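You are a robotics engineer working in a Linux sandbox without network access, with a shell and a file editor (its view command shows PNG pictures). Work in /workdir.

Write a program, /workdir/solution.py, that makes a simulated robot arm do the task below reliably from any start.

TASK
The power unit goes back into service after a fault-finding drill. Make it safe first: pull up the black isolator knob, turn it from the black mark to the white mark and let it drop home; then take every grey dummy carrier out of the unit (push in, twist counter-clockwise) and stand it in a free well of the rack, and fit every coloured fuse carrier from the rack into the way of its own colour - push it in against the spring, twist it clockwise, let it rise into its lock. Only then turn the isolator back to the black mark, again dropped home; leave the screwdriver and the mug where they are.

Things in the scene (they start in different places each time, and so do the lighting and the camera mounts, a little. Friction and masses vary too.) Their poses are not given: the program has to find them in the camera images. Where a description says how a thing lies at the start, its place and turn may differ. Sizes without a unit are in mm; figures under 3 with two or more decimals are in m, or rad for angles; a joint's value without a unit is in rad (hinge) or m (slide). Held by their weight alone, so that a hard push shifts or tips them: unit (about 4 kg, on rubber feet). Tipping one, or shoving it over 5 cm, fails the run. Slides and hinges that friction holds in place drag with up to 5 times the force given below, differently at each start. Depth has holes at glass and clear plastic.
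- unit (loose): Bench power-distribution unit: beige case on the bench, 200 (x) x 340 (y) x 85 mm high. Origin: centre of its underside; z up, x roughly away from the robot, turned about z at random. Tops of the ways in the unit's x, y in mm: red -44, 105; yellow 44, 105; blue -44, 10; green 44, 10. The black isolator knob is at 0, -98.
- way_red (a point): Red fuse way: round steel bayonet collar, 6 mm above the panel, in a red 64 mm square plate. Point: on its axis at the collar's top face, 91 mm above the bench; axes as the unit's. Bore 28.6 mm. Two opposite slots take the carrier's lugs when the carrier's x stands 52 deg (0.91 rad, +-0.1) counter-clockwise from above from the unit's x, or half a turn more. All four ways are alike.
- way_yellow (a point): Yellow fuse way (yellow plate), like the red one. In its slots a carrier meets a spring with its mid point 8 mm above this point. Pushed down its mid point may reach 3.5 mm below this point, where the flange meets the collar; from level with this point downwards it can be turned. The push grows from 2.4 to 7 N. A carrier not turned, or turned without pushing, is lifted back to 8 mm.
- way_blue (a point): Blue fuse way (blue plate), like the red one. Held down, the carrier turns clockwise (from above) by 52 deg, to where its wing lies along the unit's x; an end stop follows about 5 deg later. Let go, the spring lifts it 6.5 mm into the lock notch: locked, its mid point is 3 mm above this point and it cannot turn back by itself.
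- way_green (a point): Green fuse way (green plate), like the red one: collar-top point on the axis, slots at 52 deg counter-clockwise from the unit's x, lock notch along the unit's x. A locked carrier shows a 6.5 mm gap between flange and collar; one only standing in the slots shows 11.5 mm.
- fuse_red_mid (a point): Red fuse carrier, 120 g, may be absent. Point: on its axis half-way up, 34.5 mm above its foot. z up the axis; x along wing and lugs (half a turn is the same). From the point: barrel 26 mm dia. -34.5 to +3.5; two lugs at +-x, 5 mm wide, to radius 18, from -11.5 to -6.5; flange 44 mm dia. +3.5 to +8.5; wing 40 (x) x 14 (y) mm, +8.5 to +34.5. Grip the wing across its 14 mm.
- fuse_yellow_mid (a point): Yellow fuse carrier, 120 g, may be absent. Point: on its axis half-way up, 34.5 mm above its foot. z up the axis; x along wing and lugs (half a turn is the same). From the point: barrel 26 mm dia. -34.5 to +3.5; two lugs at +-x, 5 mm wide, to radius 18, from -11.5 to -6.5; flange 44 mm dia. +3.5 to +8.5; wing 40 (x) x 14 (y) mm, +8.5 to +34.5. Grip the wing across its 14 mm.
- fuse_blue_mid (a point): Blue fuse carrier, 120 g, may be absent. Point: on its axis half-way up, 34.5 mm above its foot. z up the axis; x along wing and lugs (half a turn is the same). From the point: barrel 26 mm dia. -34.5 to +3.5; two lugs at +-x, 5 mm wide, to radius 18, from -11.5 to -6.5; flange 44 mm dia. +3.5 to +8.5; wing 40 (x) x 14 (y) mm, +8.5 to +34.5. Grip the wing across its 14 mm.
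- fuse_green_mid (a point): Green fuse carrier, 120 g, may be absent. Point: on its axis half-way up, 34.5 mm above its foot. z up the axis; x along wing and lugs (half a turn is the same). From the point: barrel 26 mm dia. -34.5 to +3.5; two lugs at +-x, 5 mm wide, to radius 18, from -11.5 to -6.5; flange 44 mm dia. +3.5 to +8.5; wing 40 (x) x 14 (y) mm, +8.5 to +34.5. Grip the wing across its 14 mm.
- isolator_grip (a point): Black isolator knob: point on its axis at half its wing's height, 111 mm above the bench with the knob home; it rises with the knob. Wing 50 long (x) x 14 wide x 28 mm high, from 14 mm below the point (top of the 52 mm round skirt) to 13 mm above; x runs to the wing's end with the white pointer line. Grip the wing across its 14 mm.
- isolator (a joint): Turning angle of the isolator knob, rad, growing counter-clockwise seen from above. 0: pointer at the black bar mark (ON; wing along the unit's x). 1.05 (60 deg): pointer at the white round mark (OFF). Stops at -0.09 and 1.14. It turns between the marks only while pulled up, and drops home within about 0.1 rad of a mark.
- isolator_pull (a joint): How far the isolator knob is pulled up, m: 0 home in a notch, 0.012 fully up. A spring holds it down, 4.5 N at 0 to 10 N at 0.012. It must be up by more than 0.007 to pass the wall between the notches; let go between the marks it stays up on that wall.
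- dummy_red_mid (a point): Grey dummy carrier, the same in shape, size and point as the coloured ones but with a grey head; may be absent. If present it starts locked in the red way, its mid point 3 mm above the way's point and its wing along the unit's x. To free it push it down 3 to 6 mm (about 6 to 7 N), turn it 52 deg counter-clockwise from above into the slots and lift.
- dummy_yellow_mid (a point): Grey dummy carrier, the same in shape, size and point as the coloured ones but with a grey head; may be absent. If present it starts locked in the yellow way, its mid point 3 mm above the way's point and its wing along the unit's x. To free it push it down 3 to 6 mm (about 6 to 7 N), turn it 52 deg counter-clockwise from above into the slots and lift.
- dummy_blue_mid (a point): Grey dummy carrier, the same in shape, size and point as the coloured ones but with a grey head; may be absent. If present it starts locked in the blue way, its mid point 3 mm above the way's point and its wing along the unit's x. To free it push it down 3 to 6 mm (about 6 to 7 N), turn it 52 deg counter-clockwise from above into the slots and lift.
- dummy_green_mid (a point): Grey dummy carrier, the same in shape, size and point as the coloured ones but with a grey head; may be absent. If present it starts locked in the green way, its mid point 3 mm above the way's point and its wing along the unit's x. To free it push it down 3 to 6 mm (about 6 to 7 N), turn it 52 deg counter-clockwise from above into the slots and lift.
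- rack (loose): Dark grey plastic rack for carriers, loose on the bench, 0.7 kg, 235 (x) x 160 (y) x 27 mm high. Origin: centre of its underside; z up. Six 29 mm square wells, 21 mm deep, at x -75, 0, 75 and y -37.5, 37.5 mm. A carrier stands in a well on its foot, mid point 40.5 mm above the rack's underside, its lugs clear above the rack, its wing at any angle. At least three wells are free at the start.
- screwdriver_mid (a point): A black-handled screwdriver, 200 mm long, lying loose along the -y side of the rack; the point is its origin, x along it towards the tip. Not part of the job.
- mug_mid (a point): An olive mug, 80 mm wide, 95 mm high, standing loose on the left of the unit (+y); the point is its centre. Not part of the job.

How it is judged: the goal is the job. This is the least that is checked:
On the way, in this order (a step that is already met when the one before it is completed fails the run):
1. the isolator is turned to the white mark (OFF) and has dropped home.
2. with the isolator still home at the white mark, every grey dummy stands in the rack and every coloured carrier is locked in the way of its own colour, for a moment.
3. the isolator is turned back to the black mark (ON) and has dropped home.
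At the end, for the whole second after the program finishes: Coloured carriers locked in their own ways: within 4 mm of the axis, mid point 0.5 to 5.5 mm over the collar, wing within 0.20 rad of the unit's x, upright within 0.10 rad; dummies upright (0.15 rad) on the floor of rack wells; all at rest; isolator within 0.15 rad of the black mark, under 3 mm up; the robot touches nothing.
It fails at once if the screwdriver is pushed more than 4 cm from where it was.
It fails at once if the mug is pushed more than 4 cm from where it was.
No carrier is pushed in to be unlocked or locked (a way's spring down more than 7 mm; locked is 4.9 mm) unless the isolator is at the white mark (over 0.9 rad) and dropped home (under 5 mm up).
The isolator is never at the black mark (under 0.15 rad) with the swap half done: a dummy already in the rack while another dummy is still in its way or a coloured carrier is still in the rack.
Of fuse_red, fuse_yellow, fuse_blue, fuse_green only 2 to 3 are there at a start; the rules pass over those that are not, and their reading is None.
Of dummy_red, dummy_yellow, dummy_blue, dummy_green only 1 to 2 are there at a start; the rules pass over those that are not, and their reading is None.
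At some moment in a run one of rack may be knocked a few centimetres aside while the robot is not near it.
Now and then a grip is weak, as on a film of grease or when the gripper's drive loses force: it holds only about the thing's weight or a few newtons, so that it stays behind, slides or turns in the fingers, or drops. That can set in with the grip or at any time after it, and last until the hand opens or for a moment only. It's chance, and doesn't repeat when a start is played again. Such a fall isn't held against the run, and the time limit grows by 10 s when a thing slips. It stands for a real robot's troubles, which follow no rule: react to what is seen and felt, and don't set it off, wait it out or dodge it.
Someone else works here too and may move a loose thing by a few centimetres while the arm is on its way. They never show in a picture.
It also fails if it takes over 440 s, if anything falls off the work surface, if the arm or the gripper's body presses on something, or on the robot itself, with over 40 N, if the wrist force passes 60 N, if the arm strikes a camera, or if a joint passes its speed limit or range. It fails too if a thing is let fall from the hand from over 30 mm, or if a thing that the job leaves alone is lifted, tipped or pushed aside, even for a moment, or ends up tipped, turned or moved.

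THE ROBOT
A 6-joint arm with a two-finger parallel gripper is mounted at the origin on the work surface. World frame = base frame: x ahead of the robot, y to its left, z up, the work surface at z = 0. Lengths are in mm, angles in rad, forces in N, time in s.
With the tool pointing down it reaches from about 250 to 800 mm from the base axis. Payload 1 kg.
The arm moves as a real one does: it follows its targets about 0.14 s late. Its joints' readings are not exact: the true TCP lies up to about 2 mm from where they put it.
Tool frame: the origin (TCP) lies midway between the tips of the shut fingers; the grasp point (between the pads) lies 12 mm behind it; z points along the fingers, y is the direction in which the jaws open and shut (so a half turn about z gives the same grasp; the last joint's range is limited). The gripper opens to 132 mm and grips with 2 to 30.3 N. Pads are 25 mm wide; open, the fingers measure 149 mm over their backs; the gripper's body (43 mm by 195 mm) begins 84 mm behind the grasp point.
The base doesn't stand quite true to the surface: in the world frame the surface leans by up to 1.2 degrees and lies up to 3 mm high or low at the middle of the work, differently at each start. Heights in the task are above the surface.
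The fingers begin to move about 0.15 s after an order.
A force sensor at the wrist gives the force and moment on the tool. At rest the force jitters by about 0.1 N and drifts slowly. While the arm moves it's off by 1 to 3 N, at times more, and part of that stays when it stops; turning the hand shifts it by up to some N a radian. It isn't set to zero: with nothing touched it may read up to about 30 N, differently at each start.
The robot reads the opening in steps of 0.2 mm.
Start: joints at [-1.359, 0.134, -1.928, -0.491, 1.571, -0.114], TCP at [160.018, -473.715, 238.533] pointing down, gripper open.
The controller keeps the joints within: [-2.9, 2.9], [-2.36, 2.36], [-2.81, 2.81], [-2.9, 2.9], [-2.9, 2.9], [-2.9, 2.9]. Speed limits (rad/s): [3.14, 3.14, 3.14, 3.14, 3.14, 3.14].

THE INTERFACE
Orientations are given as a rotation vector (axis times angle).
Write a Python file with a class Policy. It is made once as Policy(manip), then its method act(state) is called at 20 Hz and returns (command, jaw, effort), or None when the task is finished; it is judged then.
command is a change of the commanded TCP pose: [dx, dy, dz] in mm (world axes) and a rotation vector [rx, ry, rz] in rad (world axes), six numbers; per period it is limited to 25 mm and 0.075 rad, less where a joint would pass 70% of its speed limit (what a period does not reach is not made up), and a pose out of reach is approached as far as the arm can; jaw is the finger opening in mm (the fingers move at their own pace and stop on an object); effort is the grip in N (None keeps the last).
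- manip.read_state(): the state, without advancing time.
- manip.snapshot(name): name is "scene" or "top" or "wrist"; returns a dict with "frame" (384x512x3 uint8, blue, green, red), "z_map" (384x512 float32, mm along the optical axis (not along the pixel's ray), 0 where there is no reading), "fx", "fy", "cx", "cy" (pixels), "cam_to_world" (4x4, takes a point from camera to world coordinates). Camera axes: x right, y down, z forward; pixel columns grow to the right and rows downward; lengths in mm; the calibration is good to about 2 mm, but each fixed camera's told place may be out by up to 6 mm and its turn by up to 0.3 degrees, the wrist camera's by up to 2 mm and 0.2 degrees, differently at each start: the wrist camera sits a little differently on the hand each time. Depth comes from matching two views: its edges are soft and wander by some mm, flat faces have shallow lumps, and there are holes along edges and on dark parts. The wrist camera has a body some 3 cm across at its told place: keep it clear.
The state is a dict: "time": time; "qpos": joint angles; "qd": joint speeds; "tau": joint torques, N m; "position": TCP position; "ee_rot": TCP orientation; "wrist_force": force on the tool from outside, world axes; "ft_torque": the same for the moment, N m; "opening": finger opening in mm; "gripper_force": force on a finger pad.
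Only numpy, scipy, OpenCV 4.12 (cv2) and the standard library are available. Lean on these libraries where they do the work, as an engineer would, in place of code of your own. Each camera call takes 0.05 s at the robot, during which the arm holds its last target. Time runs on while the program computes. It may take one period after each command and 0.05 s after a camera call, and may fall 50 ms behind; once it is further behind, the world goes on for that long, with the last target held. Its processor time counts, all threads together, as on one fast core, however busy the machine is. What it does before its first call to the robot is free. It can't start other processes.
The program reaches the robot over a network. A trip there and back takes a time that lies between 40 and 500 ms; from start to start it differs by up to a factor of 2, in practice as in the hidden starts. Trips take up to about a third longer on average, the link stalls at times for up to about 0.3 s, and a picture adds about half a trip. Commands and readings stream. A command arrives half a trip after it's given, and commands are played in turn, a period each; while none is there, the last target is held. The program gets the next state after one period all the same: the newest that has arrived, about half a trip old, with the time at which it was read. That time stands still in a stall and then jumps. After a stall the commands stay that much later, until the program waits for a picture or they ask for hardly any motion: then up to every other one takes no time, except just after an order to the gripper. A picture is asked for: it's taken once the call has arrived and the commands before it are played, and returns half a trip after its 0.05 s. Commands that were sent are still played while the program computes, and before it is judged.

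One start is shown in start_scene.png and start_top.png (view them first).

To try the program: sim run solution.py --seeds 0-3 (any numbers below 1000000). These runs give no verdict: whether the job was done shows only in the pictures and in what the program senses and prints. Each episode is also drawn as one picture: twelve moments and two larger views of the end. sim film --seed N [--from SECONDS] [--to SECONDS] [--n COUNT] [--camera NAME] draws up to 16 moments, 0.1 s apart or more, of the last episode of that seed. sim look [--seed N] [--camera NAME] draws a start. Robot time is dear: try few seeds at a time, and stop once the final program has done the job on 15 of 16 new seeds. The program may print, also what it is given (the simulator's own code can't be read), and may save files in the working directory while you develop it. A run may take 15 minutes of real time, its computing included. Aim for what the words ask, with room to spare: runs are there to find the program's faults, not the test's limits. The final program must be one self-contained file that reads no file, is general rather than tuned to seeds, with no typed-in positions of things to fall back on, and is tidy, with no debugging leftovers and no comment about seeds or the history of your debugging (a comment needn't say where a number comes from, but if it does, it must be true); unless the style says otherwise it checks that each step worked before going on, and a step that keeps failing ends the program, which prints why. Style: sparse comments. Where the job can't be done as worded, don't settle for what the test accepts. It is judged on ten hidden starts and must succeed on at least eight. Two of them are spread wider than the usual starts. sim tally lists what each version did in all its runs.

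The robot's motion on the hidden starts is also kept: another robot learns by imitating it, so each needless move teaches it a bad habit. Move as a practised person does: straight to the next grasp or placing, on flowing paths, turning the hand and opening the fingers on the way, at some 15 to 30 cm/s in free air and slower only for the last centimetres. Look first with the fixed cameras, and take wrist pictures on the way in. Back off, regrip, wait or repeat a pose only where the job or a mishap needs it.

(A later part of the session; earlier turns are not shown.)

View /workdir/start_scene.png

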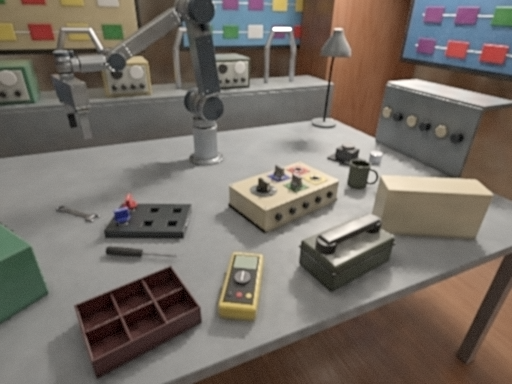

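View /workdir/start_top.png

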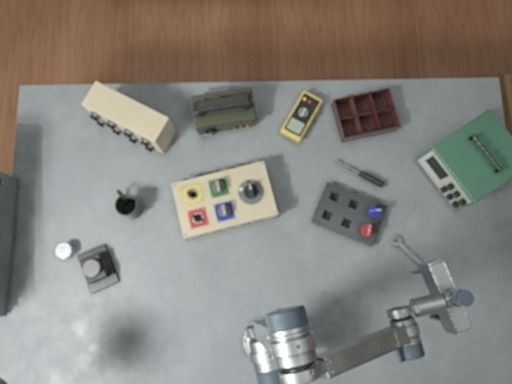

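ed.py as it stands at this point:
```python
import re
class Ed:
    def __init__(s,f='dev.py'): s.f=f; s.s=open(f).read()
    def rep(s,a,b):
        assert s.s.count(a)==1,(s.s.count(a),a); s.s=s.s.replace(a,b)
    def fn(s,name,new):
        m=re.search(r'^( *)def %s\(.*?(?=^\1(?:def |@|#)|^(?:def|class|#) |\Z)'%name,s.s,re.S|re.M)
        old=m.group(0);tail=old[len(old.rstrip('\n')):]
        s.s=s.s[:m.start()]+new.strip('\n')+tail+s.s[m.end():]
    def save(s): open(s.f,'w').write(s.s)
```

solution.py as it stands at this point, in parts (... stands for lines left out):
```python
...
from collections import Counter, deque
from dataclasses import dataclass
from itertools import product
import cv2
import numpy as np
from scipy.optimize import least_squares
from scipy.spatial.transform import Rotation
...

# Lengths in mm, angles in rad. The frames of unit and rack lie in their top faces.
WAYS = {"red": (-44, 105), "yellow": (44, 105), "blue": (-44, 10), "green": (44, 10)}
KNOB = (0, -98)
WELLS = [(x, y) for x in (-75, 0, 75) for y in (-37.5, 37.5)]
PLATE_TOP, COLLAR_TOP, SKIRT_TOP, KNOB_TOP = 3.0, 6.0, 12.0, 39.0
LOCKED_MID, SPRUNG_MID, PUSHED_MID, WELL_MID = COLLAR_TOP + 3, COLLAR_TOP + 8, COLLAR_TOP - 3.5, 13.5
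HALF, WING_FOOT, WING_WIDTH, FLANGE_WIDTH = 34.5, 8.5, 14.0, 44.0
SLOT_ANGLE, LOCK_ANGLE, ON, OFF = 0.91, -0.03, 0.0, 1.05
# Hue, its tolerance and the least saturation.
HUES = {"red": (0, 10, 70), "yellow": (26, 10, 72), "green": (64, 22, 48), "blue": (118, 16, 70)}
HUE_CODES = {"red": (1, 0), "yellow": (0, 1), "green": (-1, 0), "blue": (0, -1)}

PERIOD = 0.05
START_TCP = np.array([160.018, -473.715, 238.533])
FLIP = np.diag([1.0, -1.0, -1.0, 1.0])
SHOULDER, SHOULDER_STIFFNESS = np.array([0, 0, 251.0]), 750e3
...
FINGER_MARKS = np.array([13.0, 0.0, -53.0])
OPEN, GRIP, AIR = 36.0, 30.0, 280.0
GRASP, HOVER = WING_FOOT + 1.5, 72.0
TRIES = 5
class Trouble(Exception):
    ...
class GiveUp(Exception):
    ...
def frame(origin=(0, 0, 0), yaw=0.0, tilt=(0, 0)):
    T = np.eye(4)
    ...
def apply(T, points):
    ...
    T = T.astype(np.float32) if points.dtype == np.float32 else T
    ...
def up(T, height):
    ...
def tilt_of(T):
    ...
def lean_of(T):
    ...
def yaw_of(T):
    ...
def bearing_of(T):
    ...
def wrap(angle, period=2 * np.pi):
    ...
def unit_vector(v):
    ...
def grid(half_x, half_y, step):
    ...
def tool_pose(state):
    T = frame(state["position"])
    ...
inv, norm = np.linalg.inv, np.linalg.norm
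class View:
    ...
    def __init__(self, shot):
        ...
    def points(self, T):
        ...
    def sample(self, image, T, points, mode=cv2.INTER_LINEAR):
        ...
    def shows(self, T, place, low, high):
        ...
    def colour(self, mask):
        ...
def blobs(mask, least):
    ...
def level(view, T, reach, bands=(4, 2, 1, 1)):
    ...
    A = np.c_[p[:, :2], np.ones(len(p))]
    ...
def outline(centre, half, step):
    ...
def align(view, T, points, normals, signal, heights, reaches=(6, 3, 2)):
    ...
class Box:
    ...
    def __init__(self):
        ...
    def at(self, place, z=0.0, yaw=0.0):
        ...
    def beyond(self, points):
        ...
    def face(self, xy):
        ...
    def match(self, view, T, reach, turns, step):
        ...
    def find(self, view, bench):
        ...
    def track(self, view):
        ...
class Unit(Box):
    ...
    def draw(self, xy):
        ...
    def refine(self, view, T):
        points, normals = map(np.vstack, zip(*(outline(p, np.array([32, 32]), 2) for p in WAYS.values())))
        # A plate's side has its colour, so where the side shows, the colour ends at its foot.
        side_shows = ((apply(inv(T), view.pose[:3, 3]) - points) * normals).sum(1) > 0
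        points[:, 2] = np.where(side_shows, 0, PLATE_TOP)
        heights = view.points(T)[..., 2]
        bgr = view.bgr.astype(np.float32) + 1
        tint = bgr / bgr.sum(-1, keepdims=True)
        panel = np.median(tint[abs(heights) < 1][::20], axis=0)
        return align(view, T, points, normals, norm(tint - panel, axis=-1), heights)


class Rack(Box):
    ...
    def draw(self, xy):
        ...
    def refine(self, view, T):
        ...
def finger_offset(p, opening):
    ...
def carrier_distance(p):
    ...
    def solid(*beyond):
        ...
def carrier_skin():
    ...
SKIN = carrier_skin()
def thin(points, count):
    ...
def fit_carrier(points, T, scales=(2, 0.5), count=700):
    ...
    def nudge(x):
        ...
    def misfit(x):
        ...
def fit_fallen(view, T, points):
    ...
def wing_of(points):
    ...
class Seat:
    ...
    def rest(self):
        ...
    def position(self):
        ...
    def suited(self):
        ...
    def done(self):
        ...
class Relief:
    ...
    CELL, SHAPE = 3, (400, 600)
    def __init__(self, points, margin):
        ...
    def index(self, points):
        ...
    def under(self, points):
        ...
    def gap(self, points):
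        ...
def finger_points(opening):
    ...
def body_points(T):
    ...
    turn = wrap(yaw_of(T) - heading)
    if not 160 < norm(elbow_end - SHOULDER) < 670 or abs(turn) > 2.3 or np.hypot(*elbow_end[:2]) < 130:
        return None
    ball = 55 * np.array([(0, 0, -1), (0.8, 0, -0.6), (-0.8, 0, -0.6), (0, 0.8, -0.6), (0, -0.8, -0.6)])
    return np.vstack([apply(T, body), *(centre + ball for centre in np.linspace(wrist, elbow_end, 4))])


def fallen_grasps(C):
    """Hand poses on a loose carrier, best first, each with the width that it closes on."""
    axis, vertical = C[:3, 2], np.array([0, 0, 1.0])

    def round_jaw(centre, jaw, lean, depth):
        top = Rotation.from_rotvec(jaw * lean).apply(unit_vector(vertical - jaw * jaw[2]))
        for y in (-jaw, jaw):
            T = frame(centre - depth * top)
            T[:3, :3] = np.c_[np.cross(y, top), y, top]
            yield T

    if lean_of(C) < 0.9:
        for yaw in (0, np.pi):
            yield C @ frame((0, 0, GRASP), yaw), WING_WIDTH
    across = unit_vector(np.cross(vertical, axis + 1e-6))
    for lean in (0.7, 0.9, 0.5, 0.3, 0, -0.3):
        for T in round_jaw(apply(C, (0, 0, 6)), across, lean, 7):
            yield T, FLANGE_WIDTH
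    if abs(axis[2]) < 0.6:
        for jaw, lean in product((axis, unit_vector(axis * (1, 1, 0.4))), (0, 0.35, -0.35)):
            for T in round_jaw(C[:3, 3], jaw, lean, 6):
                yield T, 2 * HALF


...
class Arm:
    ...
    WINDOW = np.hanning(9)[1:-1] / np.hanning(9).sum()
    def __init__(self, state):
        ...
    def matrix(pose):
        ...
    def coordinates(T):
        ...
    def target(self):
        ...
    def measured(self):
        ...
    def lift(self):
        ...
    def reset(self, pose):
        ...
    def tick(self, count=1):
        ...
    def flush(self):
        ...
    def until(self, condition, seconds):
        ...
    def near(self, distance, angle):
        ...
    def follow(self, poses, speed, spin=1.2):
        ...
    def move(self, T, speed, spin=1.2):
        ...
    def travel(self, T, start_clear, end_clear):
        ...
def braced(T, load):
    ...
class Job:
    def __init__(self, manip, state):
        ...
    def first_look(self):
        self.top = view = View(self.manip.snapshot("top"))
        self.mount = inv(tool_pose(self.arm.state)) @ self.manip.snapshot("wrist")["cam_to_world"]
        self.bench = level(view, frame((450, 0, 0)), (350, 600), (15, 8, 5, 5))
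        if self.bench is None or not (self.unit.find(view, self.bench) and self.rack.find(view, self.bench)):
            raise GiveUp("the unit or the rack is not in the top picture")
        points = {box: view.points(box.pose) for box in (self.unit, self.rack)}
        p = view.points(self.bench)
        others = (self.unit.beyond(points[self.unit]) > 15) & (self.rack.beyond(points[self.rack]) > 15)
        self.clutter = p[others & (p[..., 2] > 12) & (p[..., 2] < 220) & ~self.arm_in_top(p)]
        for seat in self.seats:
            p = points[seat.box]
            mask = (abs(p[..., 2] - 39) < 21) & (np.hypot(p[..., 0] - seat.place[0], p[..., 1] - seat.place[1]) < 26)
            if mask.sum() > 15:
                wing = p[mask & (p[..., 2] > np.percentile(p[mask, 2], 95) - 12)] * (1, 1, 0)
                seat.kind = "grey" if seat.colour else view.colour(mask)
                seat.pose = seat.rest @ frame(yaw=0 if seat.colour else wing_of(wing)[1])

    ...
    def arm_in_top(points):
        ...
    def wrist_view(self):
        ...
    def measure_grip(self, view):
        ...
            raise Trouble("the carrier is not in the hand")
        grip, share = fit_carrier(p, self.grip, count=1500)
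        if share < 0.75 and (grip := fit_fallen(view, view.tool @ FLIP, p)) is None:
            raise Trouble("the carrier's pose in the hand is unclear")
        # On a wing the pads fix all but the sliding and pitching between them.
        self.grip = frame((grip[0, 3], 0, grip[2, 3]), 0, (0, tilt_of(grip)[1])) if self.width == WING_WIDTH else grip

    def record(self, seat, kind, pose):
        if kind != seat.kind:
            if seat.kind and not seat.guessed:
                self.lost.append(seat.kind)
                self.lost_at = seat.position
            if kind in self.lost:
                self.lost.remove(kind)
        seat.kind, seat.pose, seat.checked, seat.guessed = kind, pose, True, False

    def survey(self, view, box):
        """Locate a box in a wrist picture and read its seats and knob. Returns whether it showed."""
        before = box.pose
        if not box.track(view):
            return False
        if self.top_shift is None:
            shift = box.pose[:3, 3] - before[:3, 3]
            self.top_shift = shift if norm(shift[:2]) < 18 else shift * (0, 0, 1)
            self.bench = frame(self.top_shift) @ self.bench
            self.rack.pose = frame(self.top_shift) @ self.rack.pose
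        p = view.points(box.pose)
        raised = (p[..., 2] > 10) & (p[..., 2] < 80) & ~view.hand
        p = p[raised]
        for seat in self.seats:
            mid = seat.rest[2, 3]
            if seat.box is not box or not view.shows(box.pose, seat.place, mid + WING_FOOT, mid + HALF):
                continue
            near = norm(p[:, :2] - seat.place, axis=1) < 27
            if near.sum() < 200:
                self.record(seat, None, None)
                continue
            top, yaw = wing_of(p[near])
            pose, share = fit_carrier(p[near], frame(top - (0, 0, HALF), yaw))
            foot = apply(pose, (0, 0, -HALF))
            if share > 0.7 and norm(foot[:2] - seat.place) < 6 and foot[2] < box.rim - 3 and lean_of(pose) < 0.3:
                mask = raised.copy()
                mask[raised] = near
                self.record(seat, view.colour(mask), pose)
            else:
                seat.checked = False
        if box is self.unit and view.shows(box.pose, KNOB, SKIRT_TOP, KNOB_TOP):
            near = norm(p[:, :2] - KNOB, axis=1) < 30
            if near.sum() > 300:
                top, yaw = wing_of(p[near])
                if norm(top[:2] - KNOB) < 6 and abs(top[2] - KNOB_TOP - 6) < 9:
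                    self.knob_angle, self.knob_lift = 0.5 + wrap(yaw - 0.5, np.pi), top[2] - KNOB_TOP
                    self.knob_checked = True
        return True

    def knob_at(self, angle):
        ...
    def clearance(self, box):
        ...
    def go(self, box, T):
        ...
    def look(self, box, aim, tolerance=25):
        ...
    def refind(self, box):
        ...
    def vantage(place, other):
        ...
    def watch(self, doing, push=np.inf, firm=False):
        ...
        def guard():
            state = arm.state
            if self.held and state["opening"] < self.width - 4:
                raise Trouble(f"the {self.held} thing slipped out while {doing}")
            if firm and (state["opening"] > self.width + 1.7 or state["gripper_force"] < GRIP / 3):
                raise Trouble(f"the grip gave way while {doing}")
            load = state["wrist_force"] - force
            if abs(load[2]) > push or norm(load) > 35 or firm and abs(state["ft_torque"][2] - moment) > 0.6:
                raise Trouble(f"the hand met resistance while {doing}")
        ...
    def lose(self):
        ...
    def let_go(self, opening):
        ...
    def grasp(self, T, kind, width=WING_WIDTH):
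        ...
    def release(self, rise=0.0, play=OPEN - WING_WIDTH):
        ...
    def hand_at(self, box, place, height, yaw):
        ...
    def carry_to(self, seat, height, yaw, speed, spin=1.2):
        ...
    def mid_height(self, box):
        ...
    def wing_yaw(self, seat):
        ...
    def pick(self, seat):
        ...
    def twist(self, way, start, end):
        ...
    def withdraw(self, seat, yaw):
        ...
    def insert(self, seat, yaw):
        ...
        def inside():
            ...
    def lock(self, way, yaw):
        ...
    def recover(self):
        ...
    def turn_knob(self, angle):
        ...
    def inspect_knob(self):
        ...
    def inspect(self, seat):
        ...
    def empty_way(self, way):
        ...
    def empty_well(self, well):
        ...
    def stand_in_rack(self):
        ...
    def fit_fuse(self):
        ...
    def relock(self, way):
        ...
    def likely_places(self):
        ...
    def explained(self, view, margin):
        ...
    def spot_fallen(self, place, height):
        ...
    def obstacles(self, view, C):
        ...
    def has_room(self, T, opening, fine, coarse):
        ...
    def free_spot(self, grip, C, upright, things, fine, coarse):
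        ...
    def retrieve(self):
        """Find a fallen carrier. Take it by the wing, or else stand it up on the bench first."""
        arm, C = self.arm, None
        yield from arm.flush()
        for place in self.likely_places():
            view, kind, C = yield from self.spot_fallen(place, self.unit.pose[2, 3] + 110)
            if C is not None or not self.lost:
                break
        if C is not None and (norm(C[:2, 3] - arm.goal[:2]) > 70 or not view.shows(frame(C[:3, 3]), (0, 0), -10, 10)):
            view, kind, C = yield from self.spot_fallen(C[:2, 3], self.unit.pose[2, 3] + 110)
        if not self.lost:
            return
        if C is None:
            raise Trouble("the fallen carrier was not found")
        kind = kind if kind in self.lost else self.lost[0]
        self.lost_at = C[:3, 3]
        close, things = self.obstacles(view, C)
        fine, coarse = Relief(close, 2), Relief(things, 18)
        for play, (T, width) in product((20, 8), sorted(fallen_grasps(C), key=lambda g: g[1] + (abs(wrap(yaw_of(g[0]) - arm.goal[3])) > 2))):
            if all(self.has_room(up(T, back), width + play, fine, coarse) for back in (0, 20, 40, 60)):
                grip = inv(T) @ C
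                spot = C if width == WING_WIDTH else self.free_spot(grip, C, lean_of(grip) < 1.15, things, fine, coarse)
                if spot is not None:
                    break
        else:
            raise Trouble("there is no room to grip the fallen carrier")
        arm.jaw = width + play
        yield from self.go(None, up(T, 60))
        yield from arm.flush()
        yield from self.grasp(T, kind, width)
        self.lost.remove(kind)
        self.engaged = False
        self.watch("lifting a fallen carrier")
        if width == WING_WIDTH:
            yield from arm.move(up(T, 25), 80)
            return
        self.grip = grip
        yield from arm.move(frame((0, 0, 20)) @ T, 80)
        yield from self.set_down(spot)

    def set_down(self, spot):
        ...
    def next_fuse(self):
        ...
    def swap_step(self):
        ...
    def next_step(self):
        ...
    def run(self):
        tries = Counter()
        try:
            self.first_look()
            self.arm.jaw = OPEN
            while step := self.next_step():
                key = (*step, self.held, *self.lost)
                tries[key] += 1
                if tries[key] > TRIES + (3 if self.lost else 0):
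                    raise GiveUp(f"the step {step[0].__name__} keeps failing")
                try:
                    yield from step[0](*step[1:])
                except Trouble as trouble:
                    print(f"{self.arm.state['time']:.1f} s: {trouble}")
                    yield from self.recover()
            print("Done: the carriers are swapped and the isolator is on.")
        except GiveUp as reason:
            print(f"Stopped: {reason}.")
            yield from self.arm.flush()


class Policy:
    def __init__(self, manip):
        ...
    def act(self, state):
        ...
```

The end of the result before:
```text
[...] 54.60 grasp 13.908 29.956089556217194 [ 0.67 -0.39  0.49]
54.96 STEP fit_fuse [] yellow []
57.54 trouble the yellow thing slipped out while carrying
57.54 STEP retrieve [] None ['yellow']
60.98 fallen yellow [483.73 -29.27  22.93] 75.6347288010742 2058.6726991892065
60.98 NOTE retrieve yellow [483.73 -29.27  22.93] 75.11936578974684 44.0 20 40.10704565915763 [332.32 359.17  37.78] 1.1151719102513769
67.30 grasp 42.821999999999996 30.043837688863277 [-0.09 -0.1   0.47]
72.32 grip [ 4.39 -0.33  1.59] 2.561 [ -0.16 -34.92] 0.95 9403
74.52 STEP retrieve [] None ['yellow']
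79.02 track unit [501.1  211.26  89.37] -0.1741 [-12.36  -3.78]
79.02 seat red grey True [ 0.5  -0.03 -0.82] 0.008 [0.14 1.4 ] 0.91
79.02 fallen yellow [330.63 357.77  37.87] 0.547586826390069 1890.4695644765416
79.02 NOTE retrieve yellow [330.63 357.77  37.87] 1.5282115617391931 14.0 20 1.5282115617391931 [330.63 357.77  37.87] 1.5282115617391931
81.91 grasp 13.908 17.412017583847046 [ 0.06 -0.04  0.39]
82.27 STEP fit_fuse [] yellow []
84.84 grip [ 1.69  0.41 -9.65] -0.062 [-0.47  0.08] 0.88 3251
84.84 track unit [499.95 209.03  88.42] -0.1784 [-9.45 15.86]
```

```bash
cd /workdir; python3 - <<'E'
from ed import Ed
e=Ed()
e.rep("HALF, WING_FOOT, WING_WIDTH, FLANGE_WIDTH = 34.5, 8.5, 14.0, 44.0","HALF, WING_FOOT, WING_WIDTH, FLANGE_WIDTH, BARREL_WIDTH = 34.5, 8.5, 14.0, 44.0, 26.0")
e.fn('fallen_grasps','''
def fallen_grasps(C, yaw):
    """Hand poses on a loose carrier, best first, each with the width that it closes on."""
    axis, vertical = C[:3, 2], np.array([0, 0, 1.0])

    def both_ways(T):
        return sorted((T, T @ frame(yaw=np.pi)), key=lambda T: abs(wrap(yaw_of(T) - yaw)))

    def astride(along, jaw, lean):
        top = Rotation.from_rotvec(jaw * lean).apply(unit_vector(vertical - jaw * jaw[2]))
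        T = frame(apply(C, (0, 0, along)) - 6.5 * top)
        T[:3, :3] = np.c_[np.cross(jaw, top), jaw, top]
        return T

    grasps = [(up(C, GRASP), WING_WIDTH)] if lean_of(C) < 0.9 else []
    across = unit_vector(np.cross(vertical, axis + 1e-6))
    jaws = [Rotation.from_rotvec(axis * roll).apply(across) for roll in (0, 0.3, -0.3)]
    grasps += [(astride(6, jaw, lean), FLANGE_WIDTH) for jaw, lean in product(jaws, (0.7, 0.9, 0.5, 0.3, 0, -0.3))]
    if abs(axis[2]) < 0.7:
        grasps += [(astride(-25, jaw, -np.arcsin(axis[2])), BARREL_WIDTH) for jaw in jaws]
        ends = (axis, unit_vector(axis * (1, 1, 0.4)))
        grasps += [(astride(0, jaw, lean), 2 * HALF) for jaw, lean in product(ends, (0, 0.35, -0.35))]
    return [(T, width) for grasp, width in grasps for T in both_ways(grasp)]
''')
e.rep('''        close, things = self.obstacles(view, C)
        fine, coarse = Relief(close, 2), Relief(things, 18)
        for play, (T, width) in product((20, 8), sorted(fallen_grasps(C), key=lambda g: g[1] + (abs(wrap(yaw_of(g[0]) - arm.goal[3])) > 2))):
            if all(self.has_room(up(T, back), width + play, fine, coarse) for back in (0, 20, 40, 60)):
                grip = inv(T) @ C
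                spot = C if width == WING_WIDTH else self.free_spot(grip, C, lean_of(grip) < 1.15, things, fine, coarse)
                if spot is not None:
                    break
        else:
            raise Trouble("there is no room to grip the fallen carrier")
''','''        T, width, play, spot = self.plan_rescue(view, C)
''')
e.rep("        self.grip = grip\n        yield from arm.move(frame((0, 0, 20))","        self.grip = inv(T) @ C\n        yield from arm.move(frame((0, 0, 20))")
e.fn('free_spot','''
    def free_spot(self, grip, C, things, coarse):
        """The nearest clear place to stand a carrier, or to lay it if the grip rules that out, as its pose there."""
        upright, now = lean_of(grip) < 1.15, inv(self.bench) @ C
        cells = grid(330, 570, 30).reshape(-1, 3)
        cells = cells[Relief(things, 60 if upright else 90).under(cells) < 8]
        x, y = apply(self.bench, cells)[:, :2].T
        cells = cells[(x > 150) & (abs(np.hypot(x, y) - 480) < 150)]
        attitude = frame(yaw=yaw_of(now), tilt=(0, 0) if upright else tilt_of(now))
        height = HALF if upright else 1 - apply(attitude, SKIN)[:, 2].min()
        options = product(cells, np.arange(-3, 3.1, 0.5))
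        for cell, turn in sorted(options, key=lambda o: norm(o[0][:2] - now[:2, 3]) + 80 * abs(o[1])):
            pose = self.bench @ frame((*cell[:2], height), turn) @ attitude
            if self.has_room(pose @ inv(grip), 70, coarse, coarse):
                return pose
        return None

    def plan_rescue(self, view, C):
        """A grasp with room round it, its width, the fingers' play and where to set the carrier down."""
        close, things = self.obstacles(view, C)
        fine, coarse = Relief(close, 2), Relief(things, 18)
        for (T, width), play in product(fallen_grasps(C, self.arm.goal[3]), (20, 9)):
            if all(self.has_room(up(T, back), width + play, fine, coarse) for back in (0, 20, 40, 60)):
                spot = C if width == WING_WIDTH else self.free_spot(inv(T) @ C, C, things, coarse)
                if spot is not None:
                    return T, width, play, spot
        raise Trouble("there is no room to grip the fallen carrier")
''')
e.rep('''        self.clutter = p[others & (p[..., 2] > 12) & (p[..., 2] < 220) & ~self.arm_in_top(p)]
''','''        # Flat things hardly show in depth, but their outlines do.
        outlines = cv2.morphologyEx(cv2.cvtColor(view.bgr, cv2.COLOR_BGR2GRAY), cv2.MORPH_GRADIENT, np.ones((3, 3))) > 28
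        self.clutter = np.maximum(p[others & ((p[..., 2] > 12) | outlines & (p[..., 2] > -12)) & ~self.arm_in_top(p)], (-np.inf, -np.inf, 10))
''')
e.rep('''        return align(view, T, points, normals, norm(tint - panel, axis=-1), heights)
''','''        by_colour = align(view, T, points, normals, norm(tint - panel, axis=-1), heights)
        if by_colour is not None and not getattr(self, "force", 0):
            return by_colour
        # Glare can wash the colours out; the plates' step in depth remains.
        points[:, 2] = PLATE_TOP / 2
        step = cv2.GaussianBlur(np.clip(np.nan_to_num(heights, nan=PLATE_TOP / 2), 0, PLATE_TOP), (0, 0), 1.2)
        return align(view, T, points, normals, step, heights)
''')
e.rep('''                self.record(seat, view.colour(mask), pose)
''','''                self.record(seat, self.identify(seat, view.colour(mask)), pose)
''')
e.rep('''    def record(self, seat, kind, pose):''','''    def identify(self, seat, colour):
        """Which carrier stands in a seat; its history counts for more than its looks."""
        if seat.kind and (not seat.guessed or seat.colour or colour == "grey"):
            return seat.kind
        return self.lost[0] if self.lost and not seat.kind and colour not in self.lost else colour

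    def record(self, seat, kind, pose):''')
e.rep('''        tries = Counter()
''','''        tries, failures = Counter(), Counter()
''')
e.rep('''                key = (*step, self.held, *self.lost)
                tries[key] += 1
                if tries[key] > TRIES + (3 if self.lost else 0):
                    raise GiveUp(f"the step {step[0].__name__} keeps failing")
''','''                key = (*step, self.held, *self.lost)
                tries[key] += 1
                if tries[key] > 2 * TRIES:
                    raise GiveUp(f"the step {step[0].__name__} does not have its effect")
''')
e.rep('''                    yield from self.recover()
''','''                    yield from self.recover()
                    failures[key] += 1
                    if failures[key] == TRIES:
                        raise GiveUp(f"the step {step[0].__name__} keeps failing: {trouble}") from None
''')
e.rep('f"the {self.held} thing slipped out while {doing}"','f"the grip was lost while {doing}"')
e.save()
E
cat > t3.py <<'E'
from dev import *
import pickle,glob
np.set_printoptions(precision=2,suppress=True,linewidth=170)
D=[];ims=[]
for f in sorted(glob.glob('data/run_*.pkl')):
    rec,pics,lines=pickle.load(open(f,'rb'))
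    v=View(pics[0][2]);b=level(v,frame((450,0,0)),(350,600),(15,8,5,5));u=Unit();r=Rack();u.find(v,b);r.find(v,b)
    out=[]
    for box,pl in((u,WAYS.values()),(r,WELLS)):
        p=v.points(box.pose)
        for w in pl:
            m=(abs(p[...,2]-39)<21)&(norm(p[...,:2]-w,axis=-1)<26)
            out.append((int(m.sum()),round(float(max(c[m].mean() for c in v.colours.values())),2) if m.any() else 0))
    print(f,out)
    o=cv2.morphologyEx(cv2.cvtColor(v.bgr, cv2.COLOR_BGR2GRAY), cv2.MORPH_GRADIENT, np.ones((3, 3))) > 28
    im=v.bgr.copy();im[o]=(0,0,255);ims.append(im)
    for n,st,k in pics[2:]:
        if n!='wrist' or u.beyond(apply(inv(u.pose),st['position']))>0: continue
        v=View(k);u.force=0
        if not u.track(v): print('fail',st['time']);continue
        T=u.pose;u.force=1
        D.append(np.r_[(inv(T)@u.pose)[:2,3],1000*yaw_of(inv(T)@u.pose)] if u.track(v) and 0 else np.r_[(inv(T)@u.pose)[:2,3],1000*yaw_of(inv(T)@u.pose)] if u.pose is not T else [np.nan]*3);u.pose=T
D=np.array(D);print(len(D),np.isnan(D[:,0]).sum(),np.nanstd(D,0),np.nanmax(abs(D),0))
cv2.imwrite('a.png',np.vstack([np.hstack(ims[:3]),np.hstack(ims[3:6])]))
E
OMP_NUM_THREADS=1 python3 t3.py
```

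View /workdir/a.png

```text
data/run_11527.pkl [(96, 0.09), (78, 0.12), (0, 0), (0, 0), (0, 0), (0, 0), (90, 0.7), (93, 0.8), (0, 0), (0, 0)]
data/run_1463.pkl [(0, 0), (97, 0.08), (0, 0), (0, 0), (0, 0), (0, 0), (102, 0.86), (0, 0), (86, 0.87), (83, 0.88)]
data/run_2249.pkl [(0, 0), (91, 0.04), (0, 0), (0, 0), (98, 0.82), (0, 0), (90, 0.97), (91, 0.82), (0, 0), (0, 0)]
data/run_381.pkl [(0, 0), (0, 0), (100, 0.05), (0, 0), (0, 0), (0, 0), (116, 0.74), (74, 0.89), (0, 0), (94, 1.0)]
data/run_4629.pkl [(0, 0), (90, 0.04), (0, 0), (0, 0), (0, 0), (0, 0), (0, 0), (115, 0.82), (73, 0.95), (109, 0.94)]
data/run_5100.pkl [(0, 0), (0, 0), (84, 0.02), (0, 0), (0, 0), (0, 0), (0, 0), (0, 0), (99, 0.97), (81, 0.91)]
data/run_5126.pkl [(0, 0), (81, 0.0), (0, 0), (0, 0), (84, 0.54), (0, 0), (0, 0), (71, 0.94), (0, 0), (0, 0)]
46 0 [0.26 0.31 1.6 ] [0.61 0.84 4.53]
```

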